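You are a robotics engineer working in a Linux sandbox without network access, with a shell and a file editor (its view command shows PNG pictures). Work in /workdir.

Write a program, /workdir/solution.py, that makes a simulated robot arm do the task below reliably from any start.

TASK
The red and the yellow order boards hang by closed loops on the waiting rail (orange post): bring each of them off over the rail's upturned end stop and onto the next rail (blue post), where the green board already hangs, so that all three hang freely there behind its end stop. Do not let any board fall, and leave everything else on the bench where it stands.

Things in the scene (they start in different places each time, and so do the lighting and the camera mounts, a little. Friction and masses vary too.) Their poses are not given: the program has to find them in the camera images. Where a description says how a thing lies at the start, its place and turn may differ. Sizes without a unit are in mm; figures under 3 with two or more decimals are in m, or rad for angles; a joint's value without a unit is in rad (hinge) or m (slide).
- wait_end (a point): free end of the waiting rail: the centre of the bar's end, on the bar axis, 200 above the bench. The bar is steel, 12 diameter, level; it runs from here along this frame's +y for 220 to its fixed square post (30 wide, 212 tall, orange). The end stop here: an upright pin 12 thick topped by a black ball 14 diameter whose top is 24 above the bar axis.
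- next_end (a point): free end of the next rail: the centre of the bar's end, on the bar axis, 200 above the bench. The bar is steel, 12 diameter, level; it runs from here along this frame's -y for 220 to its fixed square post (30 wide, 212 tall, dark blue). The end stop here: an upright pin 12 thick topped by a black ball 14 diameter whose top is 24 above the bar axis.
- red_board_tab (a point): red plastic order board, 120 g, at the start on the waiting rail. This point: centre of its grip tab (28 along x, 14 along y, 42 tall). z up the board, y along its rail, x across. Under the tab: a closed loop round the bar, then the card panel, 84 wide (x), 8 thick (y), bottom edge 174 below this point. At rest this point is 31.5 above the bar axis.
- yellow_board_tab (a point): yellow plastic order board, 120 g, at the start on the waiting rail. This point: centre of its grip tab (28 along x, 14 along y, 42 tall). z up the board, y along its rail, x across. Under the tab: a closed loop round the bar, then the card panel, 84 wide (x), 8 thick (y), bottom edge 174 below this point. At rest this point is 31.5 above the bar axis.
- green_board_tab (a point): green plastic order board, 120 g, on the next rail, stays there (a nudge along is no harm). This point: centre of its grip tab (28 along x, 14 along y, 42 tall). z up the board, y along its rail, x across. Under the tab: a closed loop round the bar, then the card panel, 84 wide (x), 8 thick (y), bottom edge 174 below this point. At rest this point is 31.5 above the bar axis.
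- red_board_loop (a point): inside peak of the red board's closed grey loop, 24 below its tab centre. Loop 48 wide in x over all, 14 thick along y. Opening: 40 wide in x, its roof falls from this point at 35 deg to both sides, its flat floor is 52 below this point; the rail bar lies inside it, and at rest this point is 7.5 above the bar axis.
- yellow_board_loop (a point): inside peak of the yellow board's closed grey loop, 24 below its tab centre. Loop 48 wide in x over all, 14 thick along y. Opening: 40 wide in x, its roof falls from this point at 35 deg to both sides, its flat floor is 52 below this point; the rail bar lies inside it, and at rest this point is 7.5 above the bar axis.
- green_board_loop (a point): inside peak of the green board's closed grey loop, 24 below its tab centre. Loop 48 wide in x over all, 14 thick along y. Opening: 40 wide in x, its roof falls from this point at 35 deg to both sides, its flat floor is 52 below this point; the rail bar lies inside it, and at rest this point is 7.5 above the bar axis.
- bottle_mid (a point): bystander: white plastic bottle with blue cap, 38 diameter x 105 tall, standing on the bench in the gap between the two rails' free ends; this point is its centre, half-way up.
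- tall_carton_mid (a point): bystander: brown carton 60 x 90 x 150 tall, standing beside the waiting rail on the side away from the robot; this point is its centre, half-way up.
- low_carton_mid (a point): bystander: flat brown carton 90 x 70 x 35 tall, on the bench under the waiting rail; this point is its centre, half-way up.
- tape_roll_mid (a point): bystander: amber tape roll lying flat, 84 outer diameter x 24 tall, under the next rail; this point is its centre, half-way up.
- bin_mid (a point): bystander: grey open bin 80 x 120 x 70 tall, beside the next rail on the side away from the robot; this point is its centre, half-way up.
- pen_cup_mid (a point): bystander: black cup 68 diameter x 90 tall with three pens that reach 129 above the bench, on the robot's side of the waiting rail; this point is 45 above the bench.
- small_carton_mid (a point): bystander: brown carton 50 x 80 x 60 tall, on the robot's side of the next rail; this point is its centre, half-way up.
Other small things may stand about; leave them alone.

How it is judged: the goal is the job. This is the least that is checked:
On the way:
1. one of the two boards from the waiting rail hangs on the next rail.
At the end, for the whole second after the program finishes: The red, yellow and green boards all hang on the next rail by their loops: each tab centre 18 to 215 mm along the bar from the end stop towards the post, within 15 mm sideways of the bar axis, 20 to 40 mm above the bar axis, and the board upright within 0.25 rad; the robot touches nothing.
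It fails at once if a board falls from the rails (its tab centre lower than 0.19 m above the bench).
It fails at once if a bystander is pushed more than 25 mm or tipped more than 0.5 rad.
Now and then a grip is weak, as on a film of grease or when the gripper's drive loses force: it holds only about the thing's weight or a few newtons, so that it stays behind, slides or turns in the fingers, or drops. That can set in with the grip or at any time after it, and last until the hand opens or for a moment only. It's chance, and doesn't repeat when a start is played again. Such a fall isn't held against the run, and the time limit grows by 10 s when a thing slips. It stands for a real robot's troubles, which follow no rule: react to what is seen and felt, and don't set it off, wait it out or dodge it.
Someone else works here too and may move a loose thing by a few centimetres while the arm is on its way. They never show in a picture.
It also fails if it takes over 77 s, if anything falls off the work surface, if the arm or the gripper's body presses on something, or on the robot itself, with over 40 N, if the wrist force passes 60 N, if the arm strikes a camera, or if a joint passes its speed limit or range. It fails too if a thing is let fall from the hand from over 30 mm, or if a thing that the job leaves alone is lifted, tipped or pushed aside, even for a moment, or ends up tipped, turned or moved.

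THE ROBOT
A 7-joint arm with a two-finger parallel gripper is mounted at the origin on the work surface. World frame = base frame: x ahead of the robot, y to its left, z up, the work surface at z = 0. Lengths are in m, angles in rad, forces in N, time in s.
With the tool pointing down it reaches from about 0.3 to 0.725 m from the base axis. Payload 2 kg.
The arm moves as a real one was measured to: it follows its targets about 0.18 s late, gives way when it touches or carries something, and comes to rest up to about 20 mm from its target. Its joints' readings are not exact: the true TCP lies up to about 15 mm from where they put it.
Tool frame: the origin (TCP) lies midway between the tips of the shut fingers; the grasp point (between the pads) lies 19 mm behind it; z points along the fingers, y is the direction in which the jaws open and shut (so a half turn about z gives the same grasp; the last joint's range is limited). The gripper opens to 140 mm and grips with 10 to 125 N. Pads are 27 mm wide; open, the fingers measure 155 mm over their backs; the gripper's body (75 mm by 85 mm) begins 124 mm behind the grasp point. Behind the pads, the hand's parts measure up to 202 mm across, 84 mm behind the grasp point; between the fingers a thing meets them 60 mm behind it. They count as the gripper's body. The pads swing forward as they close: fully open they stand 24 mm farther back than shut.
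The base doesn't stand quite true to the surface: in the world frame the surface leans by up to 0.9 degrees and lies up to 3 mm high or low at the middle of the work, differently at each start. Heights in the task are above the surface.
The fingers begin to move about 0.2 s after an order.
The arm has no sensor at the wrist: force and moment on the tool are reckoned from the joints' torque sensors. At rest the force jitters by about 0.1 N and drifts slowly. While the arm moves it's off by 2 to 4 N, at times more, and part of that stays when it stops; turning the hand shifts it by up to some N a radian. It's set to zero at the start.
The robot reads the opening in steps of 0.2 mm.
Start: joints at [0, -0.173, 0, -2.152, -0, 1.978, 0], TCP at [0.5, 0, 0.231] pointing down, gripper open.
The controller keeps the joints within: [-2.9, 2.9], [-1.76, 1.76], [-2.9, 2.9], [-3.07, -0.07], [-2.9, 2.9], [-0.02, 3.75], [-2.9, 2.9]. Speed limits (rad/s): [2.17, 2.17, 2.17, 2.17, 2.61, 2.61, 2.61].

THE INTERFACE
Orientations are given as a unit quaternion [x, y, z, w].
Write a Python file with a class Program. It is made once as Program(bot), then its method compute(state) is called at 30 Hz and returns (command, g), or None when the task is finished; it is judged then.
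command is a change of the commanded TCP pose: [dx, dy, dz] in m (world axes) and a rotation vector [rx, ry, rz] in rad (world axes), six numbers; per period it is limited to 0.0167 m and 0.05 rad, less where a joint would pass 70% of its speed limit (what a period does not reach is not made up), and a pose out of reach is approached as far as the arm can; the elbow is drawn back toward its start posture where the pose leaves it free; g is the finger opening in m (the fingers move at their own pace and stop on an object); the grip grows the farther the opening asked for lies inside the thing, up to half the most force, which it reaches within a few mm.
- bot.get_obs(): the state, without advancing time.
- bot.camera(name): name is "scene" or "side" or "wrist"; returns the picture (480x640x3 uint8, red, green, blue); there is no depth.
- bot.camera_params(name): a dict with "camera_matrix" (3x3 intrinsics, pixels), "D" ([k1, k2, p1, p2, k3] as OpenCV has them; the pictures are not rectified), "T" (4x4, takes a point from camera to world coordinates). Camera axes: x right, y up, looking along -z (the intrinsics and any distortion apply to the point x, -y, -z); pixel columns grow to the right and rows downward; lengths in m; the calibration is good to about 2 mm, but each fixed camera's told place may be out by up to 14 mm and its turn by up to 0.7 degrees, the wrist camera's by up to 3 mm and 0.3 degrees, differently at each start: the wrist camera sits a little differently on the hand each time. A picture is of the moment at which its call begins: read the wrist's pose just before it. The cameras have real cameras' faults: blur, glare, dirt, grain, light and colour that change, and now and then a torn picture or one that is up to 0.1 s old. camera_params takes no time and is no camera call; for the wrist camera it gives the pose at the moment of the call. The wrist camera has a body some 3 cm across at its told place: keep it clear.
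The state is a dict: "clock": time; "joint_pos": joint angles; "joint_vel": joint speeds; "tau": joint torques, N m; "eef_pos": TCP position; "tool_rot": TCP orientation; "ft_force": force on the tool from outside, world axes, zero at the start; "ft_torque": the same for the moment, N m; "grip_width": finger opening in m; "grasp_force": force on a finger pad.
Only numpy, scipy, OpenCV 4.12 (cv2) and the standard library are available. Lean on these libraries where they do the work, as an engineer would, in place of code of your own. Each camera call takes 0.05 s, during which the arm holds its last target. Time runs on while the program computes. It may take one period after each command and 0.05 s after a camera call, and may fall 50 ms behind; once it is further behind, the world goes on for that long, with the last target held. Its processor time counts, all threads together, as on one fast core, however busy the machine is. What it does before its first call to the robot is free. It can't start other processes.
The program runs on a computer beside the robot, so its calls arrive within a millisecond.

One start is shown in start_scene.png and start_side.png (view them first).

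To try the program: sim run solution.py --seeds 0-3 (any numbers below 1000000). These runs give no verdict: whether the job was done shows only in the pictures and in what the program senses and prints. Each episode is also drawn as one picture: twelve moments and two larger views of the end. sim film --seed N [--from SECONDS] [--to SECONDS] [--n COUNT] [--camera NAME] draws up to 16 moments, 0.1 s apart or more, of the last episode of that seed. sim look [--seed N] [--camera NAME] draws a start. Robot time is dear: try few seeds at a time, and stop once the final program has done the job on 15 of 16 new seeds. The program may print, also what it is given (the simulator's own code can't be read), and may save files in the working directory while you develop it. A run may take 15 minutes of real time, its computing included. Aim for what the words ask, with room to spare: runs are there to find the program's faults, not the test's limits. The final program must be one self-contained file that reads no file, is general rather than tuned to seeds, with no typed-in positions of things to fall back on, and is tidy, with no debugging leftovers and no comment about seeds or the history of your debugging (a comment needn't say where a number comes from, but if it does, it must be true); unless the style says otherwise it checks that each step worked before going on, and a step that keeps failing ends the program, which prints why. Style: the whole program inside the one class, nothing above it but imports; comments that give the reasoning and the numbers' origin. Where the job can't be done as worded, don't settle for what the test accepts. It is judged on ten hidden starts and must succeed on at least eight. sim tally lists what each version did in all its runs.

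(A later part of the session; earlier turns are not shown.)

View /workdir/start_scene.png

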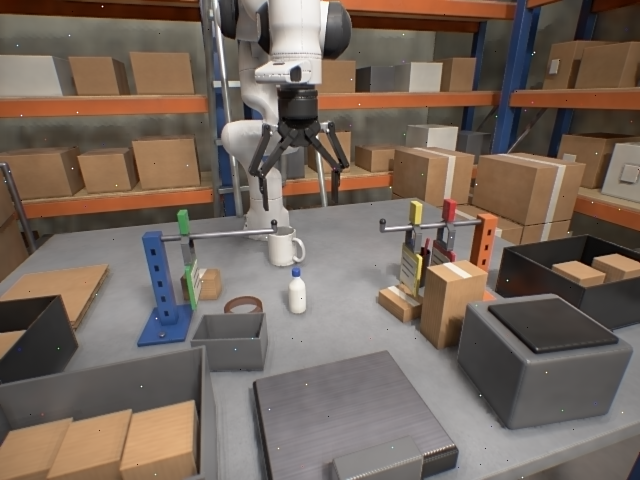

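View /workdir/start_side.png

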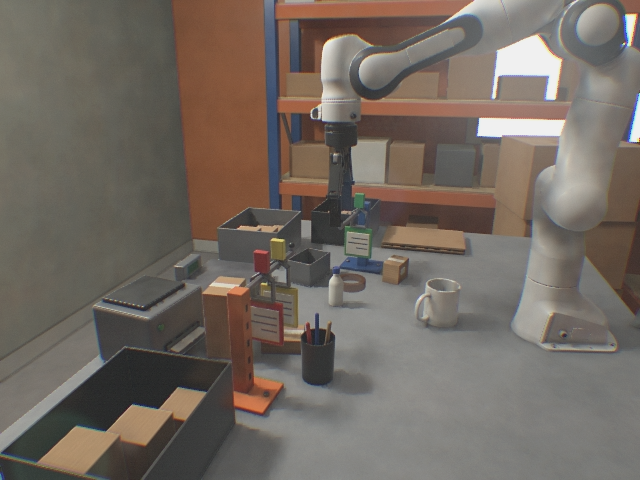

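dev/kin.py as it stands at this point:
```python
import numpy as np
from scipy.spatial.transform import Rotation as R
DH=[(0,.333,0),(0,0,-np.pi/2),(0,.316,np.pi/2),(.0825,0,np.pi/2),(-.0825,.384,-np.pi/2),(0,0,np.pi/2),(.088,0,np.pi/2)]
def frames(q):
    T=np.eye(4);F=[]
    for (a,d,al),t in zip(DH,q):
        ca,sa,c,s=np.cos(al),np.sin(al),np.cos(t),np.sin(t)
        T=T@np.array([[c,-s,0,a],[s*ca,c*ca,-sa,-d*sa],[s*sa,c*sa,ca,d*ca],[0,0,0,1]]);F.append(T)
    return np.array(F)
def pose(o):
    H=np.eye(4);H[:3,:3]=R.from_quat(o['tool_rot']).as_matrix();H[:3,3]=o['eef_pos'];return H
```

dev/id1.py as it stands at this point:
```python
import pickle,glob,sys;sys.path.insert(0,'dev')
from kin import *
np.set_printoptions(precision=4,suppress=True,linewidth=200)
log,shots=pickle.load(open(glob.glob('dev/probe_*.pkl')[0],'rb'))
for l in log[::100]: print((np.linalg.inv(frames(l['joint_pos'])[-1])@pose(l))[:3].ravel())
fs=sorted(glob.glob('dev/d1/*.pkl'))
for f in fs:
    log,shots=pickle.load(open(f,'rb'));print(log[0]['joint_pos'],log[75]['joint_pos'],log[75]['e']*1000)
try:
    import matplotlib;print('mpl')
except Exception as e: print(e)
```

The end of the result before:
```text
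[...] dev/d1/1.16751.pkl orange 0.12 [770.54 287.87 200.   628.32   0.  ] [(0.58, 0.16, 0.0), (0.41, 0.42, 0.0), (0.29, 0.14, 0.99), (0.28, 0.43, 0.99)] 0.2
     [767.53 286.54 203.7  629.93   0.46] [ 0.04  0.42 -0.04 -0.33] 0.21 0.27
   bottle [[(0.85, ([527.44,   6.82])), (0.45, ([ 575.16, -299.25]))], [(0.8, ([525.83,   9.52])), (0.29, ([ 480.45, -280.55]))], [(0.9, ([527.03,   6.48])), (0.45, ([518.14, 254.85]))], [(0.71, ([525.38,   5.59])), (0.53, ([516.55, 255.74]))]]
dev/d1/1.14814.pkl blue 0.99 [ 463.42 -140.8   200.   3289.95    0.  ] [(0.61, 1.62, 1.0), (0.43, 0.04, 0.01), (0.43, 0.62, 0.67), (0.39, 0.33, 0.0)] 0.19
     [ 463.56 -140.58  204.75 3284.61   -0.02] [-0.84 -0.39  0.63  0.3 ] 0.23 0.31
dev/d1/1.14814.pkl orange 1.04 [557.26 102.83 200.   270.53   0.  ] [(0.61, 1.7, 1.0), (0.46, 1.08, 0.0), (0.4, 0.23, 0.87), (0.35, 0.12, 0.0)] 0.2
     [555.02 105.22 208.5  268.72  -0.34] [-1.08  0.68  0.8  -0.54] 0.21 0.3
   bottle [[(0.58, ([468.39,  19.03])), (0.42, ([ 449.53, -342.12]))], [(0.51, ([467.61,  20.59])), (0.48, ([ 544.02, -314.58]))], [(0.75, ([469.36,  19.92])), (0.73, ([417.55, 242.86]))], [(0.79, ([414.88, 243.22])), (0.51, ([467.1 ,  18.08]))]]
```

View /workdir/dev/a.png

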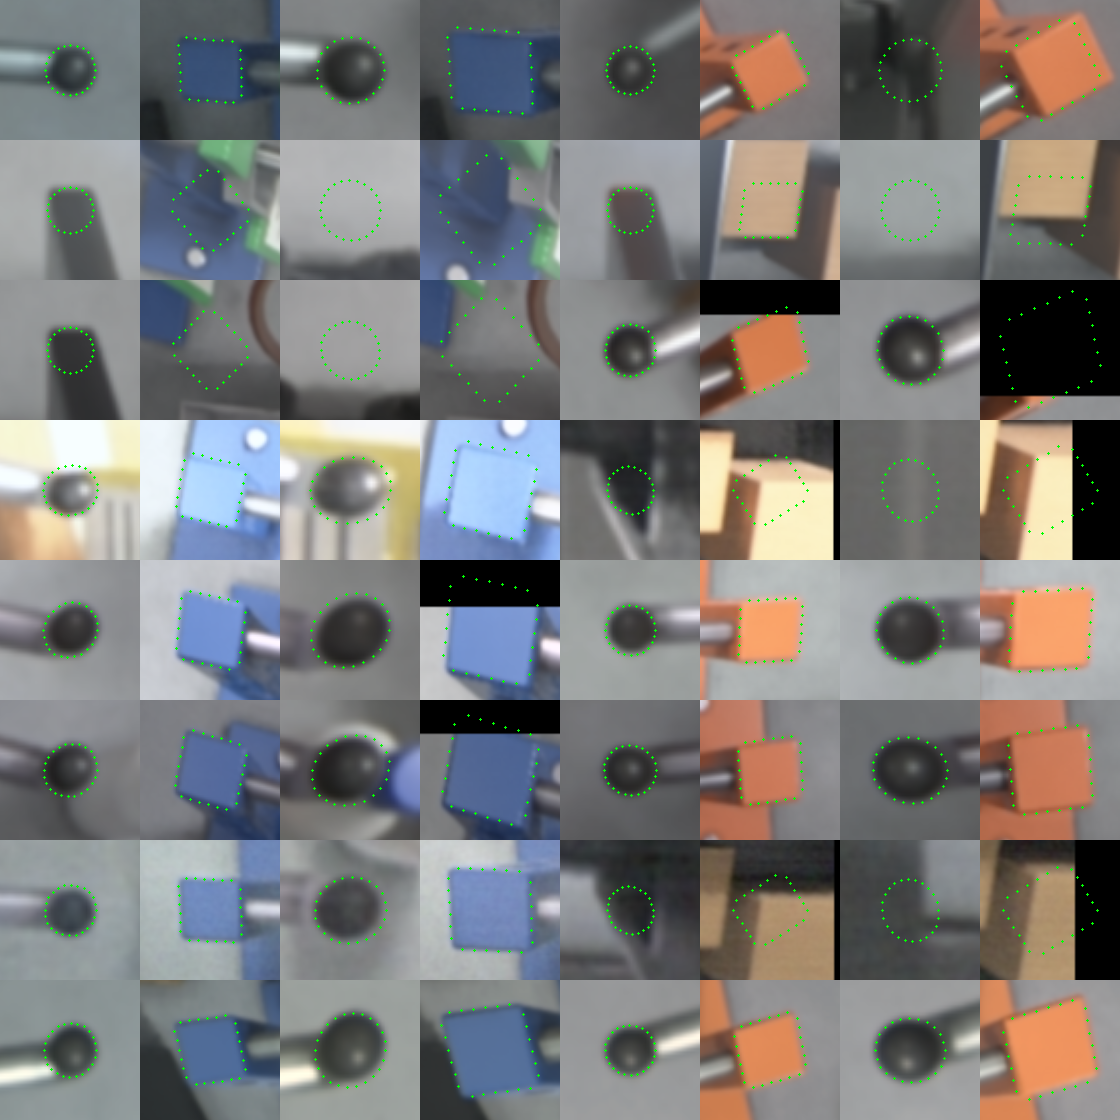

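```bash
cd /workdir && cat > solution.py <<'E'
import itertools
from collections import deque
from types import SimpleNamespace

import cv2
import numpy as np
from scipy.interpolate import BSpline
from scipy.optimize import least_squares, minimize
from scipy.spatial.transform import Rotation


class Program:
    """Moves the red and the yellow board from the waiting rail to the next rail.

    All measuring is done with the wrist camera, close to where the hand will work, so that the
    errors of the joint readings and of the camera's mount largely cancel.

    A pose is (x, y, z, yaw, pitch). A rail's pose has its origin at the free end of the bar and
    +y towards the post; a board's pose has its origin in the middle of the loop's opening.
    The steps of the job are generators that yield one command per control period.
    """

    # Sizes from the task description (m).
    BAR_Z, BAR_R, BALL_R = 0.200, 0.006, 0.007
    BALL_UP = 0.024 - BALL_R        # centre of the ball above the bar axis
    POST_AT = 0.220 + 0.015         # centre of the post along the bar
    POST_UP = 0.012                 # top of the post above the bar axis
    TAB_HALF = np.array([0.014, 0.007, 0.021])
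    TAB_UP = 0.024 + 0.026          # tab centre above the middle of the loop's opening
    CARD_DOWN = 0.174 - TAB_UP      # bottom edge of the card below that middle
    REST = 0.0315 - TAB_UP          # that middle above the bar axis when the board hangs
    BOTTLE_R, BOTTLE_TOP = 0.019, 0.105
    CAP_R = 0.009                   # measured in the wrist pictures

    # Bar end and stop reach from -6 to +24 mm about the axis: with its middle at +10 mm the
    # 52 mm opening passes them with about 10 mm to spare above and below.
    THREAD = 0.010
    # Fingertips 14 mm below the tab centre: 35 mm of tab in the pads, 11 mm above the bar.
    TIP_UP = TAB_UP - 0.014
    OPEN = 0.040                    # 13 mm on each side of a tab, yet narrow between two boards
    SPACING = 0.050                 # between hung boards: the open fingers need 35 mm

    # Hue and half width (degrees) in the white-balanced wrist pictures.
    HUES = {"red": (355, 14), "orange": (25, 19), "yellow": (57, 13),
            "green": (130, 35), "blue": (218, 25)}

    # Modified DH table (a, d, alpha) of the arm; it reproduces eef_pos from joint_pos.
    DH = ((0, 0.333, 0), (0, 0, -np.pi / 2), (0, 0.316, np.pi / 2), (0.0825, 0, np.pi / 2),
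          (-0.0825, 0.384, -np.pi / 2), (0, 0, np.pi / 2), (0.088, 0, np.pi / 2))
    TOOL_LENGTH = 0.351
    REACH = 0.69                    # shoulder to wrist; the arm is straight at 0.72
    # Spring-and-friction model fitted to a recorded free motion (only the ratios matter).
    JOINT_SPRING = np.array([35.1, 16.2, 36.6, 11.0, 21.6, 13.5, 8.3])
    FRICTION = np.array([0.34, 0.54, 0.44, 0.45, 0.54, 0.33, 0.34])
    SAG = np.array([0.23, 0.51, -0.02, -0.51, 0.04, 0.09, 0.02])
    DT, LAG = 1 / 30, 6             # the arm follows about six periods late
    DOWN = np.diag([1.0, -1.0, -1.0, 1.0])

    def __init__(self, bot):
        self.bot = bot
        self.state = bot.get_obs()
        self.goals = deque([self._hand()] * (self.LAG + 1), self.LAG + 1)
        self.error, self.integral, self.offset = np.zeros((3, 6))
        self.opening = self.state["grip_width"]
        self.waiting = self.next = self.bottle = None
        self.hung = {}              # colour -> distance from the end of the next rail
        self.steps = self._job()

    def compute(self, state):
        self.state = state
        try:
            return next(self.steps), self.opening
        except StopIteration:
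            return None
        except RuntimeError as reason:
            print(f"Stopped at {state['clock']:.1f} s: {reason}")
            return None

    # ------------------------------------------------------------------ the job

    def _job(self):
        yield from self._survey()
        for _ in range(6):          # two boards, and second tries after slips
            boards = yield from self._hover()
            if not boards:
                break
            yield from self._move_board(boards)
        yield from self._inspect()

    def _survey(self):
        """Finds both rails and the bottle. The waiting rail comes last, as work starts there."""
        yield from self._goto(self._hand_at(self.state["eef_pos"] + [0, 0, 0.08]), settle=False)
        self.opening = self.OPEN
        self.next, views = yield from self._survey_rail("blue", ("green",), -1)
        self.hung = self._find_tabs(views[-2:], self.next, ("green",))
        self.waiting, more = yield from self._survey_rail("orange", ("red", "yellow"), 1)
        self.tabs = self._find_tabs(more[-2:], self.waiting, ("red", "yellow"))
        self.bottle = self._find_bottle(views + more)
        if self.bottle is None:
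            raise RuntimeError("the bottle was not found, so no path can be cleared")

    def _survey_rail(self, post, tabs, side):
        """Searches one half of the bench from above, then measures the rail from close by."""
        for x, y in ((0.535, 0.15), (0.45, 0.15), (0.58, 0.06), (0.52, 0.24)):
            yield from self._goto(self._reachable(self._hand_at([x, side * y, 0.45])))
            views = [(yield from self._look())]
            rail = self._spot_rail(views[0], post, tabs, side)
            if rail is None:
                continue
            # Two views along the bar give the baseline that fixes its height and slope.
            for along in (0.14, 0.06):
                spot = self._apply(self._frame(rail), [0.025, along, 0.135] * np.array([side, 1, 1]))
                yield from self._goto(self._reachable(self._hand_at(spot, self._heading(rail))))
                views.append((yield from self._look()))
            rail = self._fit_rail(views, rail)
            if rail is not None and len(self._find_tabs(views[1:], rail, tabs)) == len(tabs):
                return rail, views
        raise RuntimeError(f"the rail with the {post} post was not found")

    def _hover(self):
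        """Stops above the board nearest the waiting rail's end; returns the boards seen there."""
        for _ in range(5):
            if not self.tabs:
                return {}
            along = min(self.tabs.values())
            yield from self._goto(self._above(self.waiting, along))
            view = yield from self._look()
            self._update_bottle(view)
            seen = self._find_tabs([view], self.waiting, self.tabs)
            self.tabs.update(seen)
            first = min(self.tabs, key=self.tabs.get)
            if first not in seen:
                # Moved behind a finger or out of sight: look at the whole rail again.
                yield from self._goto(self._overlook(self.waiting))
                self.tabs = self._find_tabs([(yield from self._look())], self.waiting, self.tabs)
            elif abs(seen[first] - along) < 0.008:
                return self.tabs
        raise RuntimeError("the board on the waiting rail could not be located")

    def _move_board(self, boards):
        """One try at carrying the first board over; leaves the open hand above the rails."""
        colour = min(boards, key=boards.get)
        slot = self._slot(len(boards))
        goal = self._on_rail(self.next, slot, self.THREAD)
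        others = self._obstacles(colour)
        path = self._plan(self._on_rail(self.waiting, boards[colour], self.THREAD), goal, others)
        # Planning took a moment, in which someone may have moved the board.
        along = self._find_tabs([(yield from self._look())], self.waiting, (colour,)).get(colour)
        if along is None or abs(along - boards[colour]) > 0.004:
            return
        held = yield from self._grasp(colour, along)
        if held is None:
            yield from self._let_go()
            return
        outcome = yield from self._carry(held, path, goal, others)
        if outcome == "dropped":
            print(f"The {colour} board slipped out of the fingers.")
            self.tabs[colour] = 0.1
            yield from self._let_go()
            yield from self._goto(self._overlook(self.waiting))
            self.tabs = self._find_tabs([(yield from self._look())], self.waiting, self.tabs)
            return
        rail = self.next if outcome == "threaded" else self.waiting
        along = yield from self._set_down(held, rail)
        yield from self._let_go()
        if outcome == "threaded":
            del self.tabs[colour]
            self.hung[colour] = along
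        else:
            self.tabs[colour] = along

    def _slot(self, to_come):
        """Where to hang a board so that those still to come fit in, 45 mm or more from the stop."""
        return float(np.clip(min(self.hung.values()) - self.SPACING, 0.045 * to_come, 0.060 * to_come))

    def _grasp(self, colour, along):
        """Takes the tab by its broad faces, which squares the board to the hand."""
        rest = self._frame(self._on_rail(self.waiting, along, self.REST))
        grip = self._hand_at([0, 0, self.TIP_UP])
        if not (yield from self._goto(rest @ grip, speed=0.12, guarded=True)):
            return None
        self.opening = 0.0
        for _ in range(30):
            yield from self._pause(1)
            if self.state["grip_width"] < 0.017:
                break
        yield from self._pause(4)
        if not self._holding():
            return None
        view = yield from self._look()
        # The board still hangs on the bar, so its pose relative to the hand is known now.
        grip[2, 3] = view.hand[2, 3] - rest[2, 3]
        held = SimpleNamespace(colour=colour, first_grip=grip, grip=grip, slide=0.0)
        held.marks = self._marks(view, held)
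        return held if held.marks is not None else None

    def _holding(self):
        return abs(self.state["grip_width"] - 2 * self.TAB_HALF[1]) < 0.005

    def _carry(self, held, path, goal, others):
        """Follows the path in legs, looking at board and bottle before each narrow passage.

        Returns "threaded", "back" (still on the waiting rail, to be gripped afresh) or "dropped".
        """
        yield from self._goto(self._frame(path[0]) @ held.grip, speed=0.06, guarded=True)
        on_waiting, blocks = True, 0
        while True:
            view = yield from self._look()
            if not self._holding():
                return "dropped"
            seen = self._update_grip(view, held)
            if len(path) == 1:
                return "threaded"
            if on_waiting and (not seen or abs(held.slide) > 0.005):
                print(f"The {held.colour} board slipped on the waiting rail: gripping it afresh.")
                return "back"
            if self._update_bottle(view):
                path = self._plan(path[0], goal, others, on_waiting)
            yield from self._goto(self._frame(path[0]) @ held.grip, speed=0.05, settle=False)
            stop, leaves = self._next_stop(path, on_waiting)
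            leg = path[:stop + 1]
            done = yield from self._follow(leg, held, others)
            if done == len(leg):
                path, on_waiting = path[stop:], on_waiting and not leaves
                continue
            if not self._holding():
                return "dropped"
            # Caught on an end stop. The stop pushes the loop the way it has to go.
            blocks += 1
            if blocks > 3:
                raise RuntimeError(f"the {held.colour} board keeps catching on an end stop")
            print(f"The {held.colour} board caught on something: backing off.")
            nudge = np.eye(4)
            nudge[2, 3] = np.copysign(0.005, self.push[2])
            yield from self._follow(leg[:done][::-1], held, others, guarded=False)
            held.first_grip, held.grip = nudge @ held.first_grip, nudge @ held.grip

    def _next_stop(self, path, on_waiting):
        """Index of the next place to look, and whether the board is off the waiting rail there."""
        if not on_waiting:
            return len(path) - 1, False
        along = self._apply(np.linalg.inv(self._frame(self.waiting)), path[:, :3])[:, 1]
        if along[0] > 0.09:         # a long slide first: look again 50 mm before the stop
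            return int(np.argmax(along < 0.05)), False
        # The last point before the board comes down to the next rail's stop.
        high = np.flatnonzero(path[:, 2] > path[:, 2].max() - 0.008)
        return int(high[-1]), True

    def _set_down(self, held, rail):
        """Lowers the board until the bar is felt to carry it; returns its place on the bar."""
        board = self.goals[-1] @ np.linalg.inv(held.grip)
        along = self._apply(np.linalg.inv(self._frame(rail)), board[:3, 3])[1]
        def hand(height):
            return self._frame(self._on_rail(rail, along, self.REST + height)) @ held.grip
        yield from self._goto(hand(0.005), speed=0.06, guarded=True)
        force, slide = self.state["ft_force"][2], held.slide
        for height in np.arange(0.005, -0.014, -0.0006):
            yield self._servo(hand(height))
            if self.state["ft_force"][2] - force > 3.0 and self.error[2] < -0.001:
                break
        else:
            # A weak grip gives no force: the bar then pushes the tab up between the fingers.
            self._update_grip((yield from self._look()), held)
            if self._holding() and held.slide - slide < 0.003:
                raise RuntimeError(f"the bar was not felt in the {held.colour} board's loop")
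        yield from self._goto(self._hand_at(self.state["eef_pos"], self._heading(rail)), settle=False)
        return along

    def _let_go(self):
        """Opens the fingers and rises until they are clear of the tabs."""
        self.opening = self.OPEN
        for _ in range(30):
            yield from self._pause(1)
            if self.state["grip_width"] > self.OPEN - 0.004:
                break
        up = self.goals[-1].copy()
        up[2, 3] = max(up[2, 3], self.waiting[2] + 0.085, self.next[2] + 0.085)
        yield from self._goto(up, speed=0.15, settle=False)

    def _inspect(self):
        yield from self._goto(self._overlook(self.next))
        colours = ("red", "yellow", "green")
        for _ in range(2):
            seen = self._find_tabs([(yield from self._look())], self.next, colours)
            missing = [c for c in colours if seen.get(c, 0) < 0.018]
            if not missing:
                print("All three boards hang on the next rail:",
                      ", ".join(f"{c} at {1000 * seen[c]:.0f} mm" for c in colours))
                return
        raise RuntimeError(f"not seen on the next rail: {', '.join(missing)}")

    # ------------------------------------------------------------------ geometry

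    @staticmethod
    def _frame(pose):
        """4x4 transform of a pose, or a stack of them."""
        pose = np.asarray(pose)
        T = np.zeros(pose.shape[:-1] + (4, 4))
        c, s = np.cos(pose[..., 3]), np.sin(pose[..., 3])
        cp, sp = np.cos(pose[..., 4]), np.sin(pose[..., 4])
        T[..., :3, :3] = np.stack([c, -s * cp, s * sp, s, c * cp, -c * sp, 0 * c, sp, cp],
                                  -1).reshape(c.shape + (3, 3))
        T[..., :3, 3], T[..., 3, 3] = pose[..., :3], 1
        return T

    @staticmethod
    def _apply(T, points):
        return np.asarray(points) @ T[:3, :3].T + T[:3, 3]

    @staticmethod
    def _twist(to, start):
        turn = Rotation.from_matrix(to[:3, :3] @ start[:3, :3].T)
        return np.r_[to[:3, 3] - start[:3, 3], turn.as_rotvec()]

    @staticmethod
    def _heading(rail):
        """Yaw of a board on this rail. Boards are symmetric, so the one nearer zero serves."""
        return (rail[3] + np.pi / 2) % np.pi - np.pi / 2

    def _on_rail(self, rail, along, up, across=0.0, turn=0.0, lean=0.0):
        """Board pose relative to a rail; a positive lean trails the card towards the post."""
        spot = self._apply(self._frame(rail), [across, along, up])
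        return np.r_[spot, self._heading(rail) + turn, lean * np.sign(np.cos(rail[3]))]

    def _hand_at(self, spot, yaw=0.0):
        return self._frame(np.r_[spot, yaw, 0]) @ self.DOWN

    def _hand(self):
        T = np.eye(4)
        T[:3, :3] = Rotation.from_quat(self.state["tool_rot"]).as_matrix()
        T[:3, 3] = self.state["eef_pos"]
        return T

    def _above(self, rail, along):
        """Hand pose with the fingertips 25 mm above the top of a tab."""
        return self._frame(self._on_rail(rail, along, 0.078)) @ self.DOWN

    def _overlook(self, rail, along=0.11):
        """Hand pose from which the whole rail shows in the picture just above the fingertips."""
        across = 0.025 * np.sign(np.cos(rail[3]))
        return self._reachable(self._frame(self._on_rail(rail, along, 0.135, across)) @ self.DOWN)

    def _stretch(self, last_joint):
        """Distance from shoulder to wrist for a place of the last joint, hand about upright."""
        out = np.hypot(last_joint[..., 0], last_joint[..., 1]) - self.DH[6][0]
        return np.hypot(out, last_joint[..., 2] - self.DH[0][1])

    def _reachable(self, hand):
        while self._stretch(self._apply(hand, [0, 0, -self.TOOL_LENGTH])) > self.REACH:
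            hand[:2, 3] *= 0.99
        return hand

    # ------------------------------------------------------------------ motion

    def _servo(self, goal):
        """Command for one period that makes the arm pass through goal LAG periods later.

        Left alone, each joint sticks some 0.02 rad short of its target. The target is therefore
        led by the spring deflection that overcomes the friction, and a PI term takes the rest.
        The gains were tuned on the fitted model.
        """
        twist = self._twist(goal, self.goals[-1])
        self.goals.append(goal)
        self.error = self._twist(self.goals[0], self._hand())
        joints = self.state["joint_pos"]
        T, axes, origins = np.eye(4), [], []
        for (a, d, alpha), angle in zip(self.DH, joints):
            c, s, ca, sa = np.cos(angle), np.sin(angle), np.cos(alpha), np.sin(alpha)
            T = T @ [[c, -s, 0, a], [s * ca, c * ca, -sa, -d * sa],
                     [s * sa, c * sa, ca, d * ca], [0, 0, 0, 1]]
            axes.append(T[:3, 2])
            origins.append(T[:3, 3])
        axes, origins = np.array(axes), np.array(origins)
        J = np.hstack([np.cross(axes, self.state["eef_pos"] - origins), axes]).T
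        # The fit also has springs at the hand (180 along, 9 about each axis), and the elbow
        # drawn back through joints 3 and 5 by 2.2 % a period.
        lever = np.cross(axes, self._apply(T, [0, 0, 0.146]) - origins)
        spring = np.diag(self.JOINT_SPRING) + 180 * lever @ lever.T + 9 * axes @ axes.T
        inverse = np.linalg.pinv(J)
        drift = (np.eye(7) - inverse @ J) @ (-0.022 * joints * [0, 0, 1, 0, 1, 0, 0])
        way = np.tanh((inverse @ twist + drift) / self.DT / 0.015 + inverse @ self.error / 0.003)
        limit = np.repeat([0.012, 0.04], 3)      # keeps the push on an obstacle small
        self.integral = np.clip(self.integral + 1.5 * self.DT * self.error, -limit, limit)
        offset = (J @ np.linalg.solve(spring, self.FRICTION * way - self.SAG)
                  + 0.9 * self.error + self.integral)
        command = twist + offset - self.offset
        command /= max(1, np.linalg.norm(command[:3]) / 0.0165, np.linalg.norm(command[3:]) / 0.049)
        self.offset += command - twist
        return command

    def _pause(self, periods):
        for _ in range(periods):
            yield self._servo(self.goals[-1])

    def _settle(self):
        yield from self._pause(self.LAG + 1)
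        for _ in range(12):
            if np.linalg.norm(self.error[:3]) < 0.0015:
                break
            yield from self._pause(1)

    def _blocked(self, force):
        """True on a collision. Free motion alone shifts the force reading by up to 4 N."""
        self.push = self.state["ft_force"] - force
        return np.linalg.norm(self.push) > 9 or (np.linalg.norm(self.push) > 5
                                                 and np.linalg.norm(self.error[:3]) > 0.006)

    def _goto(self, goal, speed=0.35, settle=True, guarded=False):
        """Smooth straight move of the hand; returns False if it was stopped by a collision."""
        start, force = self.goals[-1], self.state["ft_force"]
        twist = self._twist(goal, start)
        length = max(np.linalg.norm(twist[:3]), 0.3 * np.linalg.norm(twist[3:]))
        # A cubic ramp peaks at 1.5 times its mean speed; its acceleration is kept to 3 speeds/s.
        periods = int(max(1.5 * length / speed, np.sqrt(2 * length / speed)) / self.DT)
        for u in np.arange(1, periods + 2) / (periods + 1):
            part = twist * u * u * (3 - 2 * u)
            hand = start.copy()
            hand[:3, :3] = Rotation.from_rotvec(part[3:]).as_matrix() @ start[:3, :3]
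            hand[:3, 3] += part[:3]
            yield self._servo(hand)
            if guarded and self._blocked(force):
                yield from self._goto(self._hand(), settle=False)
                return False
        if settle:
            yield from self._settle()
        return True

    def _follow(self, path, held, others, guarded=True):
        """Carries the board along a path, slower where it is tight; returns the poses passed."""
        room = self._gaps(path, self._with_bottle(others)).min(1)
        speed = np.clip(5 * room, 0.03, 0.25)
        speed[[0, -1]] = 0
        step = self._lengths(path)
        # 0.4 m/s^2 adds only 4 % to the load on the grip.
        for i in range(len(step)):
            speed[i + 1] = min(speed[i + 1], np.sqrt(speed[i] ** 2 + 0.8 * step[i]))
        for i in reversed(range(len(step))):
            speed[i] = min(speed[i], np.sqrt(speed[i + 1] ** 2 + 0.8 * step[i]))
        times = np.r_[0, np.cumsum(2 * step / np.maximum(speed[1:] + speed[:-1], 0.01))]
        force = self.state["ft_force"]
        for t in np.arange(self.DT, times[-1] + (self.LAG + 2) * self.DT, self.DT):
            pose = [np.interp(t, times, column) for column in path.T]
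            yield self._servo(self._frame(pose) @ held.grip)
            force = force + 0.02 * (self.state["ft_force"] - force)   # the reading drifts in turns
            if guarded and (self._blocked(force) or not self._holding()):
                return int(np.clip(np.searchsorted(times, t), 1, len(path) - 1))
        return len(path)

    # ------------------------------------------------------------------ planning

    def _obstacles(self, carried):
        """Rails and the other boards as balls: rows of x, y, z, radius, wanted gap, weight."""
        bar = np.r_[np.arange(0, 0.06, 0.006), np.arange(0.06, 0.22, 0.011)]
        rail = [(0, y, 0, self.BAR_R) for y in bar]
        rail += [(0, 0, 0.008, self.BAR_R), (0, 0, self.BALL_UP, self.BALL_R)]
        board = [(x, 0, z, 0.005) for x in (-0.038, -0.013, 0.013, 0.038)
                 for z in (-0.053, -0.081, -0.110, -0.138)]
        board += [(-0.016, 0, -0.015, 0.009), (0.016, 0, -0.015, 0.009),
                  (0, 0, 0.02, 0.012), (0, 0, 0.042, 0.012)]
        groups = [(self.waiting, 0, rail, 0.011, 1), (self.next, 0, rail, 0.011, 1)]
        groups += [(self.waiting, y, board, 0.012, 1) for c, y in self.tabs.items() if c != carried]
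        groups += [(self.next, y, board, 0.012, 1) for y in self.hung.values()]
        rows = []
        for frame, along, balls, gap, weight in groups:
            balls = np.array(balls)
            centres = self._apply(self._frame(frame), balls[:, :3] + [0, along, 0])
            rows.append(np.c_[centres, balls[:, 3], np.tile([gap, weight], (len(balls), 1))])
        return np.vstack(rows)

    def _with_bottle(self, others):
        """Adds the bottle, full width up to its top. It must not be touched, so it counts most."""
        turns = np.arange(10) * np.pi / 5
        balls = [(0.015 * np.cos(a), 0.015 * np.sin(a), -0.004, 0.004) for a in turns]
        balls += [(0, 0, -0.008, 0.008), (0, 0, -0.019, self.BOTTLE_R), (0, 0, -0.034, self.BOTTLE_R)]
        return np.vstack([others, np.c_[balls + np.r_[self.bottle, 0], np.tile([0.018, 1.5], (13, 1))]])

    def _distance(self, x, y, z):
        """Signed distance from points in the board's frame to the board and the hand on it."""
        x, y = np.abs(x), np.abs(y)

        def solid(*outside):
            return (np.sqrt(sum(np.maximum(d, 0) ** 2 for d in outside))
                    + np.minimum(np.maximum.reduce(outside), 0))

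        # The opening is 40 by 52 mm with a 35 degree roof, its wall 4 mm wide and 14 mm thick.
        opening = solid(x - 0.020, np.maximum(-0.026 - z, 0.819 * (z - 0.026) + 0.574 * x))
        loop = solid(np.abs(opening - 0.002) - 0.002, y - 0.007)
        card = solid(x - 0.042, y - 0.004, np.abs(z + 0.077) - 0.047)
        fingers = solid(x - 0.014, y - 0.018, self.TIP_UP - z)
        knuckles = solid(x - 0.038, y - 0.065, self.TIP_UP + 0.07 - z)
        return np.minimum.reduce([loop, card, fingers, knuckles])

    def _local(self, poses, points):
        """Points in the frames of board poses; the leading axes broadcast."""
        x, y, z = np.moveaxis(points[..., :3] - poses[..., :3], -1, 0)
        c, s = np.cos(poses[..., 3]), np.sin(poses[..., 3])
        cp, sp = np.cos(poses[..., 4]), np.sin(poses[..., 4])
        x, y = c * x + s * y, c * y - s * x
        return x, cp * y + sp * z, cp * z - sp * y

    def _gaps(self, poses, balls):
        local = self._local(poses[:, None].astype(np.float32), balls.astype(np.float32))
        return self._distance(*local) - balls[:, 3]

    def _lengths(self, path):
        """Step lengths, a turn counting as the way it takes the card's corners and the wrist."""
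        return np.linalg.norm(np.diff(path, axis=0) * [1, 1, 1, 0.08, 0.14], axis=1)

    def _spline(self, knots, pitch, most):
        """Matrix that turns knots into poses about a pitch apart on their quadratic spline."""
        spans = len(knots) - 2
        lengths = self._lengths(knots)
        counts = np.clip((lengths[1:] + lengths[:-1]) / 2 / pitch, 3, most).astype(int)
        at = np.concatenate([i + np.arange(n) / n for i, n in enumerate(counts)] + [[spans]])
        return BSpline.design_matrix(at, np.r_[0, 0, np.arange(spans + 1.0), spans, spans], 2).toarray()

    def _crowding(self, poses, balls):
        """Sum of the squared shortfalls of the gaps (mm^2), per pose."""
        return ((np.maximum(balls[:, 4] - self._gaps(poses, balls), 0) * 1000 * balls[:, 5]) ** 2).sum(1)

    def _exits(self, rail, start, height, balls):
        """Rough ways from a pose on a rail over its stop and up to a height, least crowded first.

        The plain way goes straight out and up. But at threading height the card's bottom edge is
        lower than the bottle, and the other rail may be close: so the board may also lean, turn,
        or dodge sideways once it is off.
        """
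        along = self._apply(np.linalg.inv(self._frame(rail)), start[:3])[1]
        ways = []
        for lean, (across, turn), out in itertools.product(
                (0, 0.25, 0.45, -0.7), ((0, 0), (0.03, 0), (-0.03, 0), (0, 0.4), (0, -0.4)),
                (0.022, 0.04)):
            ready = min(along, 0.045) if lean >= 0 else max(along, 0.1)
            slant = 0.5 * np.tan(lean)
            knots = [(ready, 0, 0, 0, lean), (0.018, 0, 0, 0, lean), (-0.004, 0, 0, 0, lean),
                     (-out, 0.002, 0, turn, lean), (-out - 0.02 * slant, 0.02, across, turn, lean),
                     (-out - 0.02 * slant, 0.045, across, turn, lean / 2), (-out, height, across, turn, 0)]
            knots = np.array([start] + [self._on_rail(rail, y, self.THREAD + z, *rest)
                                        for y, z, *rest in knots])
            cost = self._crowding(self._spline(knots, 0.008, 5) @ knots, balls).sum()
            ways.append((cost + 100 * abs(lean) + 20 * abs(turn) + 300 * abs(across), lean, knots))
            if cost < 5:
                break
        ways.sort(key=lambda way: way[0])
        best_per_lean = {}
        for cost, lean, knots in ways:
            best_per_lean.setdefault(lean, knots)
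        return list(best_per_lean.values())[:2]

    def _relax(self, rough, balls):
        """Bends a rough way out of the obstacles, keeping it smooth, upright and within reach."""
        spline = self._spline(rough, 0.005, 10)
        unit = np.array([1, 1, 1, 12, 8]) / 1000          # each moves the card about 1 mm
        probes = np.vstack([np.zeros(5), np.diag(unit) * 0.1])[:, None]

        def cost(x):
            moves = np.vstack([np.zeros(5), x.reshape(-1, 5), np.zeros(5)])
            poses = spline @ (rough + moves * unit)
            i, j = np.nonzero(self._gaps(poses, balls) < balls[:, 4])
            gap = self._distance(*self._local(poses[i] + probes, balls[j])) - balls[j, 3]
            short = ((balls[j, 4] - gap) * 1000 * balls[j, 5]) ** 2
            short = np.array([np.bincount(i, row, len(poses)) for row in short], float)
            frames = self._frame(poses + probes)
            stretch = self._stretch(frames[..., :3, 3] + frames[..., :3, 2] * (self.TIP_UP + self.TOOL_LENGTH))
            short += (np.maximum(stretch - self.REACH, 0) * 1000) ** 2
            slope = spline.T @ ((short[1:] - short[0]).T / 0.1)
            bends = np.diff(moves, axis=0)
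            slope += 0.04 * moves
            slope[1:] += 0.1 * bends
            slope[:-1] -= 0.1 * bends
            return short[0].sum() + 0.02 * (moves ** 2).sum() + 0.05 * (bends ** 2).sum(), slope[1:-1].ravel()

        x = minimize(cost, np.zeros(rough[1:-1].size), jac=True, method="L-BFGS-B",
                     options={"maxfun": 70, "ftol": 1e-4}).x
        knots = rough.copy()
        knots[1:-1] += x.reshape(-1, 5) * unit
        return self._spline(knots, 0.0015, 100) @ knots

    def _plan(self, start, goal, others, on_waiting=True):
        """Board poses from start to goal with the widest gaps that could be found."""
        balls = self._with_bottle(others)
        roughs = []
        # The card's bottom edge travels either 50 mm above the bottle or 20 mm above the stops.
        for height in (0.07, 0.16):
            exits = self._exits(self.waiting, start, height, balls) if on_waiting else [start[None]]
            for leave, enter in itertools.product(exits, self._exits(self.next, goal, height, balls)):
                knots = np.vstack([leave, (leave[-1] + enter[-1]) / 2, enter[::-1]])
                crowding = self._crowding(self._spline(knots, 0.005, 10) @ knots, balls).sum()
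                roughs.append((crowding + 1000 * height, knots))
            if min(cost for cost, _ in roughs) < 200:
                break
        roughs.sort(key=lambda rough: rough[0])
        best, widest = None, -np.inf
        for _, knots in roughs[:4]:
            path = self._relax(knots, balls)
            share = (self._gaps(path, balls) / balls[:, 4]).min()
            if share > widest:
                best, widest = path, share
            if widest > 0.55:
                break
        if widest < 0.1:
            raise RuntimeError("no free path leads past the bottle and both end stops")
        return best

    # ------------------------------------------------------------------ vision

    def _look(self):
        """A wrist view at rest: the median of three pictures, which drops a torn or old one."""
        for _ in range(2):
            yield np.zeros(6)       # friction stops the arm once the target stands still
        self.state = self.bot.get_obs()
        hand, camera = self._hand(), self.bot.camera_params("wrist")
        a, b, c = (self.bot.camera("wrist") for _ in range(3))
        picture = np.maximum(np.minimum(a, b), np.minimum(np.maximum(a, b), c))
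        return self._view(picture, camera, hand)

    @staticmethod
    def _view(picture, camera, hand):
        rgb = cv2.GaussianBlur(picture, (0, 0), 0.7).astype(np.float32)
        # Above the fingers (row 250) the picture is mostly grey bench, which sets the white.
        grey = np.median(rgb[:250:4, ::4].reshape(-1, 3), axis=0) + 1
        rgb *= grey.mean() / grey / 255
        return SimpleNamespace(rgb=rgb, hsv=cv2.cvtColor(rgb, cv2.COLOR_RGB2HSV), hand=hand,
                               level=grey.mean() / 255, K=camera["camera_matrix"], D=camera["D"],
                               eye=camera["T"][:3, 3], axes=camera["T"][:3, :3] * [1, -1, -1])

    @staticmethod
    def _project(view, points):
        """Pixels of world points. The wrist lens has the first radial term only."""
        seen = (points - view.eye) @ view.axes
        flat = seen[..., :2] / seen[..., 2:]
        flat *= 1 + view.D[0] * (flat * flat).sum(-1, keepdims=True)
        return flat * np.diag(view.K)[:2] + view.K[:2, 2]

    @staticmethod
    def _sample(image, pixels):
        grid = pixels.reshape(len(pixels), -1, 2).astype(np.float32)
        return cv2.remap(image, grid, None, cv2.INTER_LINEAR).reshape(pixels.shape[:-1] + image.shape[2:])

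    @staticmethod
    def _grid(*axes):
        return np.stack(np.meshgrid(*axes, indexing="ij"), -1).reshape(-1, 3)

    def _match(self, hsv, colour):
        """How well HSV values match a colour, 0 to 1. Glare leaves as little as 0.25 saturation."""
        hue, width = self.HUES[colour]
        off = np.abs((hsv[..., 0] - hue + 180) % 360 - 180)
        return (np.clip((width - off) / 4 + 0.5, 0, 1) * np.clip((hsv[..., 1] - 0.15) / 0.12, 0, 1)
                * (hsv[..., 2] > 0.1))

    def _colour_at(self, view, colour, points):
        pixels = self._project(view, points)
        return self._match(cv2.cvtColor(
            self._sample(view.rgb, pixels.reshape(len(pixels), -1, 2)), cv2.COLOR_RGB2HSV),
            colour).reshape(points.shape[:-1])

    def _discs(self, view, image, height, radius, count):
        """The roundest bright spots of a given size at a given height, as (roundness, point)."""
        r = view.K[0, 0] * radius / (view.eye[2] - height)
        kernels = np.arange(16) * np.pi / 8
        pad = int(r) + 4
        wide = cv2.copyMakeBorder(image, pad, pad, pad, pad, cv2.BORDER_REPLICATE)
        score = np.zeros_like(image)
        for direction in np.c_[np.cos(kernels), np.sin(kernels)]:
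            (u, v), (p, q) = np.rint(np.outer([r - 2, r + 2], direction)).astype(int) + pad
            score += np.clip(wide[v:v + 480, u:u + 640] - wide[q:q + 480, p:p + 640], -1, 1) / 16
        score = cv2.GaussianBlur(score, (0, 0), 1)
        found = []
        for _ in range(count):
            _, best, _, pixel = cv2.minMaxLoc(score)
            cv2.circle(score, pixel, int(1.5 * r), -1, -1)
            ray = view.axes @ np.append(cv2.undistortPoints(np.float32([[pixel]]), view.K, view.D), 1)
            found.append((best, view.eye + ray * (height - view.eye[2]) / ray[2]))
        return found

    def _spot_rail(self, view, post, tabs, side):
        """Rough rail pose: a dark ball from which a bar runs through the tabs to the post."""
        dark = -np.log(view.rgb.max(-1) + 0.03)
        yaws = np.radians(np.arange(-55, 55, 0.5)) + (side < 0) * np.pi
        turned = self._frame(np.outer(yaws, [0, 0, 0, 1, 0]))[:, :3, :3].transpose(0, 2, 1)
        top = self._grid([-0.009, 0, 0.009], self.POST_AT + np.array([-0.009, 0, 0.009]), [self.POST_UP])
        tab = self._grid([-0.007, 0, 0.007], np.arange(0.015, 0.22, 0.005), [0.045])
        bar = self._grid(np.linspace(-0.01, 0.01, 17), np.linspace(0.012, 0.21, 45), [0])
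        best, rail = 0.15, None     # true rails scored above 0.5
        for roundness, ball in self._discs(view, dark / 0.3, self.BAR_Z + self.BALL_UP, self.BALL_R, 16):
            end = ball - [0, 0, self.BALL_UP]
            score = roundness ** 2 * self._colour_at(view, post, end + top @ turned).mean(1)
            k = np.flatnonzero(score > 0.15)
            if not len(k):
                continue
            score = score[k]
            for colour in tabs:
                match = self._colour_at(view, colour, end + tab @ turned[k])
                score *= match.reshape(len(k), 3, -1).mean(1).max(1)
            # Seen along its true direction, the bar keeps its stripes in the median.
            strip = self._sample(dark, self._project(view, end + bar @ turned[k]))
            score *= np.abs(np.diff(np.median(strip.reshape(len(k), 17, -1), axis=2))).sum(1)
            if score.max() > best:
                best, rail = score.max(), np.r_[end, yaws[k[score.argmax()]], 0]
        self.spot_score = best
        return rail

    def _outline(self, view, rail):
        """24 points round the ball and 24 round the post's top, with their outward normals."""
        T = self._frame(rail)
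        ball = self._apply(T, [0, 0, self.BALL_UP])
        sight = (ball - view.eye) / np.linalg.norm(ball - view.eye)
        across = np.cross(sight, [0, 1, 0]) / np.hypot(sight[0], sight[2])
        turns = np.arange(24)[:, None] * np.pi / 12
        rim = np.cos(turns) * across + np.sin(turns) * np.cross(sight, across)
        sides = np.repeat([[1, 0, 0], [-1, 0, 0], [0, 1, 0], [0, -1, 0]], 6, axis=0)
        spread = np.tile(np.linspace(-0.011, 0.011, 6), 4)[:, None] * sides[:, [1, 0, 2]]
        top = self._apply(T, [0, self.POST_AT, self.POST_UP] + 0.015 * sides + spread)
        return np.vstack([ball + self.BALL_R * rim, top]), np.vstack([rim, sides @ T[:3, :3].T])

    def _edges(self, view, rail, shift, reach):
        """Picture edges within reach (pixels) of the outline: places, normals and weights."""
        points, normals = self._outline(view, rail)
        at = self._project(view, points)
        out = self._project(view, points + 0.001 * normals) - at
        out /= np.linalg.norm(out, axis=1, keepdims=True)
        at += shift
        steps = np.arange(-reach - 1, reach + 1.01, 0.25)
        profile = self._sample(view.rgb, at[:, None] + out[:, None] * steps[:, None])
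        change, steps = profile[:, 8:] - profile[:, :-8], steps[4:-4]
        strength = np.linalg.norm(change, axis=2)
        strength[:24] = np.maximum(change[:24].sum(2), 0) / np.sqrt(3)   # the ball is the darker side
        k = (strength * np.exp(-0.35 * (steps / reach) ** 2)).argmax(1)
        peak = strength[np.arange(48), k]
        crest = (np.abs(steps - steps[k, None]) <= 1) * (np.maximum(strength - 0.7 * peak[:, None], 0) + 1e-9)
        inside = ((at > 6) & (at < [634, 474])).all(1) & (np.abs(steps[k]) < reach)
        return (at + out * (crest @ steps / crest.sum(1))[:, None], out,
                np.minimum(peak / (0.3 * view.level), 1) * inside)

    def _fit_rail(self, views, rail):
        """Fits the rail to the outlines of ball and post in all views; None if they disagree.

        Their known distance gives the height. Each view may shift by a pixel or two, for the
        joint readings' errors, and the bar may slope by about the bench's lean.
        """
        x = np.r_[rail, np.zeros(2 * len(views))]
        for reach in (12, 8, 5, 3, 2.5):
            edges = [self._edges(v, x[:5], shift, reach) for v, shift in zip(views, x[5:].reshape(-1, 2))]

            def misses(x):
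                return np.array([((self._project(v, self._outline(v, x[:5])[0]) + shift - at) * out).sum(1)
                                 for v, shift, (at, out, _) in zip(views, x[5:].reshape(-1, 2), edges)])

            def misfit(x):
                miss = misses(x) * weights
                return np.r_[(miss / np.hypot(1, 4 * miss / reach)).ravel(), x[5:] / 1.5, x[4] / 0.02]

            weights = np.array([edge[2] for edge in edges])
            scale = np.r_[0.001, 0.001, 0.001, 0.004, 0.01, np.ones(2 * len(views))]
            x = least_squares(misfit, x, x_scale=scale, max_nfev=4).x
        agree = ((np.abs(misses(x)) < 1.5) & (weights > 0.3)).reshape(len(views), 2, 24).mean(2)
        self.fit_info = (x, agree)
        if (np.sort(agree, axis=0)[-2] < 0.4).any() or abs(x[2] - self.BAR_Z) > 0.03:
            return None
        return x[:5]

    def _find_tabs(self, views, rail, colours):
        """Places along the rail at which a tab's whole volume is seen in its colour."""
        places = np.arange(0.005, 0.222, 0.001)
        body = self._grid(*(np.linspace(-h, h, n) for h, n in zip(self.TAB_HALF, (5, 5, 3))))
        points = self._apply(self._frame(rail),
                             body + [0, 0, self.REST + self.TAB_UP] + places[:, None, None] * [0, 1, 0])
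        found = {}
        for colour in colours:
            score = np.mean([self._colour_at(v, colour, points).mean(1) for v in views], axis=0)
            if score.max() > 0.55:
                found[colour] = np.average(places, weights=np.maximum(score - 0.85 * score.max(), 0))
        return found

    def _find_bottle(self, views):
        """Top of the bottle: a round blue cap on a white body (pens and post have none)."""
        top = self.BOTTLE_TOP + (self.waiting[2] + self.next[2]) / 2 - self.BAR_Z
        turns = np.arange(12) * np.pi / 6
        shoulder = np.c_[0.014 * np.cos(turns), 0.014 * np.sin(turns), np.full(12, -0.04)]
        found = []
        for view in views:
            for roundness, cap in self._discs(view, self._match(view.hsv, "blue"), top - 0.004, self.CAP_R, 3):
                body = self._sample(view.rgb, self._project(view, cap + shoulder)[None])[0]
                white = (body.min(1) > 0.8 * view.level) & (body.min(1) > 0.7 * body.max(1))
                found.append((roundness * min(1, white.mean() / 0.5), cap))
        score, best = max(found, key=lambda f: f[0])
        self.bottle_info = sorted(found, key=lambda f: -f[0])
        if score < 0.55:
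            return None
        same = [cap for s, cap in found if s > 0.8 * score and np.linalg.norm(cap - best) < 0.008]
        return np.r_[np.mean(same, axis=0)[:2], top]

    def _update_bottle(self, view):
        """Takes up the bottle's new place if someone has moved it; returns whether they have."""
        bottle = self._find_bottle([view])
        moved = bottle is not None and 0.008 < np.linalg.norm(bottle - self.bottle) < 0.09
        if moved:
            self.bottle = bottle
        return moved

    def _landmarks(self, view, grip):
        """Pixels of the tab's far top edge and of the card's near bottom corner."""
        points = [[self.TAB_HALF[0], 0, self.TAB_UP + self.TAB_HALF[2]], [-0.042, 0, -self.CARD_DOWN]]
        return self._project(view, self._apply(view.hand @ np.linalg.inv(grip), points))

    def _marks(self, view, held):
        """Picture rows of those two landmarks: the ends of the coloured stripe between the pads."""
        (u0, v0), (u1, v1) = self._landmarks(view, held.first_grip)
        rows = np.arange(v1 - 50, v0 + 40, 0.5)
        columns = u1 + (u0 - u1) * np.clip((rows - v1) / (v0 - v1), 0, 1)
        pixels = np.stack(np.broadcast_arrays(columns[:, None] + np.arange(-7, 8), rows[:, None]), -1)
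        match = self._match(cv2.cvtColor(self._sample(view.rgb, pixels), cv2.COLOR_RGB2HSV), held.colour)
        stripe = np.sort(match, axis=1)[:, -5:].mean(1)
        step = np.convolve(stripe, np.r_[np.ones(12), -np.ones(12)] / 12, "same")
        far, near = rows > v0 - 60, rows < v1 + 30
        if step[far].min() > -0.5 or step[near].max() < 0.4:
            return None
        return np.array([rows[far][step[far].argmin()], rows[near][step[near].argmax()]])

    def _update_grip(self, view, held):
        """Measures how far the board has slid and turned between the pads since it was gripped."""
        marks = self._marks(view, held)
        if marks is None:
            return False

        def slipped(x):
            T, pivot = np.eye(4), np.array([0, 0, self.TAB_UP])
            T[:3, :3] = Rotation.from_rotvec([0, x[1], 0]).as_matrix()
            T[:3, 3] = pivot - T[:3, :3] @ pivot + [0, 0, x[0]]
            return np.linalg.inv(T) @ held.first_grip

        wanted = self._landmarks(view, held.first_grip)[:, 1] + marks - held.marks
        x = least_squares(lambda x: self._landmarks(view, slipped(x))[:, 1] - wanted, np.zeros(2)).x
        held.slide, held.turn = x
        # Smaller readings are within the measuring noise.
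        held.grip = slipped(x * (np.abs(x) > [0.002, 0.03]))
        return True
E
cat > dev/t2.py <<'E'
import sys;sys.path[:0]=['dev','.']
import pickle,glob,os,time,numpy as np
from solution import Program
from kin import pose
np.set_printoptions(precision=2,suppress=True,linewidth=200)
v=Program.__new__(Program)
for f in sorted(glob.glob('dev/d1/*.pkl'),key=os.path.getmtime):
    log,shots=pickle.load(open(f,'rb')); w=[v._view(s[3],s[2],pose(s[1])) for s in shots if s[0]=='wrist'][1:]
    rs=[]
    for col,tabs,side,vs in (('blue',('green',),-1,w[:2]),('orange',('red','yellow'),1,w[2:])):
        t=time.time();r=v._spot_rail(vs[0],col,tabs,side);t1=time.time()-t
        print(f,col,round(v.spot_score,2),r*1000 if r is not None else None,round(t1,2))
        if r is None: continue
        x=v._fit_rail(vs,r);print('    ',x is not None,v.fit_info[0][:5]*1000,v.fit_info[1].ravel(),round(time.time()-t-t1,2),[v._find_tabs([u],v.fit_info[0][:5],tabs) for u in vs]);rs.append(v.fit_info[0][:5])
    v.next=rs[0];v.waiting=rs[-1];t=time.time();print('   bottle',v._find_bottle(w),round(time.time()-t,2),[(round(a,2),b[:2]*1000) for a,b in v.bottle_info[:6]])
E
export OMP_NUM_THREADS=1; python3 dev/t2.py | sed 's/array//g;s/np.float64//g;s/\(\.[0-9]\{4\}\)[0-9]*/\1/g'
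```

```text
dev/d1/1.1705.pkl blue 0.99 [ 542.81 -140.03  200.   3080.51    0.  ] 0.07
     True [ 542.21 -139.97  208.06 3076.5     0.26] [1.   0.96 0.92 0.75] 0.12 [{'green': (0.1769)}, {'green': (0.1757)}]
dev/d1/1.1705.pkl orange 0.92 [640.04 154.51 200.   523.6    0.  ] 0.1
     False [639.   153.73 202.84 533.42  -0.99] [1.   0.92 0.08 0.5 ] 0.11 [{'red': (0.0562), 'yellow': (0.1606)}, {'red': (0.0588), 'yellow': (0.1637)}]
   bottle [ 0.49 -0.01  0.11] 0.09 [(0.59, ([493.44, -11.54])), (0.57, ([493.87,  -2.83])), (0.52, ([495.36,  -6.55])), (0.51, ([495.92, -19.16])), (0.44, ([ 577.42, -323.85])), (0.26, ([490.99, -15.12]))]
dev/d1/1.1746.pkl blue 0.36 [ 465.98  -93.55  200.   2897.25    0.  ] 0.05
     False [ 466.22  -93.23  203.13 2893.22   -1.09] [0.88 0.75 0.58 0.33] 0.12 [{'green': (0.1738)}, {}]
dev/d1/1.1746.pkl orange 0.45 [ 451.85  -51.23  200.   -122.17    0.  ] 0.07
     False [ 452.38  -47.78  204.48 -114.43  -13.83] [0.75 0.67 0.   0.75] 0.11 [{'red': (0.1508), 'yellow': (0.0688)}, {'red': (0.1519)}]
   bottle [ 0.47 -0.08  0.11] 0.08 [(0.74, ([468.86, -76.69])), (0.67, ([467.97, -74.41])), (0.55, ([467.48, -72.11])), (0.44, ([ 479.72, -288.94])), ((0.43), ([467.97, -66.15])), ((0.36), ([ 465.38, -346.81]))]
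dev/d1/1.1708.pkl blue 0.15 None 0.04
dev/d1/1.1708.pkl orange 1.68 [483.35 189.82 200.   366.52   0.  ] 0.08
     False [481.9  190.53 193.45 368.1    5.52] [1.   0.67 1.   0.  ] 0.12 [{'red': (0.1530)}, {'red': (0.1525), 'yellow': (0.0630)}]
   bottle [ 0.62 -0.01  0.1 ] 0.1 [(0.84, ([621.69, -13.62])), (0.7, ([622.28, -18.32])), ((0.69), ([619.8 , -11.82])), (0.6, ([622.49, -20.15])), ((0.29), ([ 445.26, -349.27])), ((0.28), ([ 445.75, -349.65]))]
dev/d1/1.1591.pkl blue 0.58 [ 536.01    2.23  200.   2932.15    0.  ] 0.06
     True [ 535.03    0.66  205.78 2931.07    7.46] [0.83 0.83 0.75 0.62] 0.11 [{'green': (0.1748)}, {'green': (0.1699)}]
dev/d1/1.1591.pkl orange 0.28 [581.01   6.04 200.   148.35   0.  ] 0.06
     False [578.78  12.89 212.74 122.99  -5.74] [0.96 0.46 1.   0.38] 0.1 [{'red': (0.1364), 'yellow': (0.0656)}, {'red': (0.1406), 'yellow': (0.0703)}]
   bottle [ 0.6  -0.03  0.11] 0.08 [(0.75, ([602.73, -33.65])), (0.7, ([604.19, -35.48])), (0.55, ([ 546.51, -150.43])), (0.42, ([605.62, -30.51])), (0.39, ([605.08, -29.32])), ((0.3), ([ 503.97, -204.78]))]
dev/d1/1.1783.pkl blue 1.78 [ 464.04  -55.32  200.   2949.61    0.  ] 0.04
     True [ 463.96  -57.14  206.63 2956.     -6.73] [0.96 0.83 0.62 0.58] 0.13 [{'green': (0.1797)}, {'green': (0.1780)}]
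dev/d1/1.1783.pkl orange 1.08 [533.66 142.83 200.    34.91   0.  ] 0.07
     True [532.29 143.66 205.7   40.74 -15.34] [1. 1. 1. 1.] 0.11 [{'red': (0.0673)}, {'red': (0.0674), 'yellow': (0.1628)}]
   bottle [ 0.54 -0.03  0.11] 0.08 [(0.72, ([544.75, -34.62])), (0.71, ([543.76, -34.22])), (0.62, ([543.02, -32.28])), (0.6, ([543.77, -33.17])), (0.46, ([ 488.09, -260.24])), (0.44, ([ 424.  , -187.72]))]
dev/d1/1.1693.pkl blue 1.5 [ 481.53  -42.5   200.   2888.52    0.  ] 0.04
     True [ 482.05  -41.72  201.28 2887.76   -3.58] [1.   0.79 0.75 0.62] 0.12 [{'green': (0.1686)}, {'green': (0.1669)}]
dev/d1/1.1693.pkl orange 1.2 [538.87  54.93 200.   113.45   0.  ] 0.08
     True [537.36  57.45 205.37 115.77   1.88] [1.   0.92 1.   0.54] 0.12 [{'red': (0.1640), 'yellow': (0.0752)}, {'red': (0.1643), 'yellow': (0.0774)}]
   bottle [ 0.49 -0.18  0.11] 0.08 [(0.57, ([ 491.06, -182.82])), (0.56, ([479.1 ,  32.55])), (0.56, ([475.75,  49.42])), ((0.55), ([478.1 ,  36.41])), (0.52, ([476.7 ,  45.64])), (0.44, ([ 490.76, -245.71]))]
dev/d1/1.1675.pkl blue 0.95 [ 539.47  -87.98  200.   3089.23    0.  ] 0.05
     True [ 538.54  -88.47  209.76 3103.42    3.64] [1.   0.96 0.79 0.83] 0.1 [{'green': (0.1828)}, {'green': (0.1806)}]
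dev/d1/1.1675.pkl orange 0.42 [ 593.59  130.82  200.   -165.81    0.  ] 0.06
     True [ 590.26  133.76  211.07 -168.7    -6.83] [1.   0.88 0.83 0.83] 0.1 [{'red': (0.0634), 'yellow': (0.1601)}, {'red': (0.0637), 'yellow': (0.1623)}]
   bottle [0.53 0.01 0.12] 0.09 [(0.75, ([526.62,   9.5 ])), (0.68, ([525.3 ,   5.82])), (0.65, ([524.85,   9.33])), (0.58, ([527.11,   2.62])), (0.56, ([ 479.91, -274.27])), (0.51, ([ 480.89, -279.01]))]
dev/d1/1.1481.pkl blue 1.5 [ 463.42 -140.8   200.   3289.95    0.  ] 0.04
     True [ 463.56 -140.55  204.75 3284.68    0.16] [1.   0.88 0.88 0.96] 0.12 [{'green': (0.1678)}, {'green': (0.1681)}]
dev/d1/1.1481.pkl orange 1.55 [557.26 102.83 200.   270.53   0.  ] 0.09
     True [554.96 105.31 208.96 268.5   -4.07] [1.   0.83 0.92 0.79] 0.12 [{'red': (0.0635), 'yellow': (0.1452)}, {'red': (0.0632), 'yellow': (0.1480)}]
   bottle [0.47 0.03 0.11] 0.09 [(0.59, ([470.33,  28.23])), (0.58, ([469.91,  10.08])), (0.54, ([471.16,  11.24])), (0.53, ([468.57,  19.34])), ((0.5), ([ 543.44, -312.16])), ((0.32), ([417.4 , 243.33]))]
```

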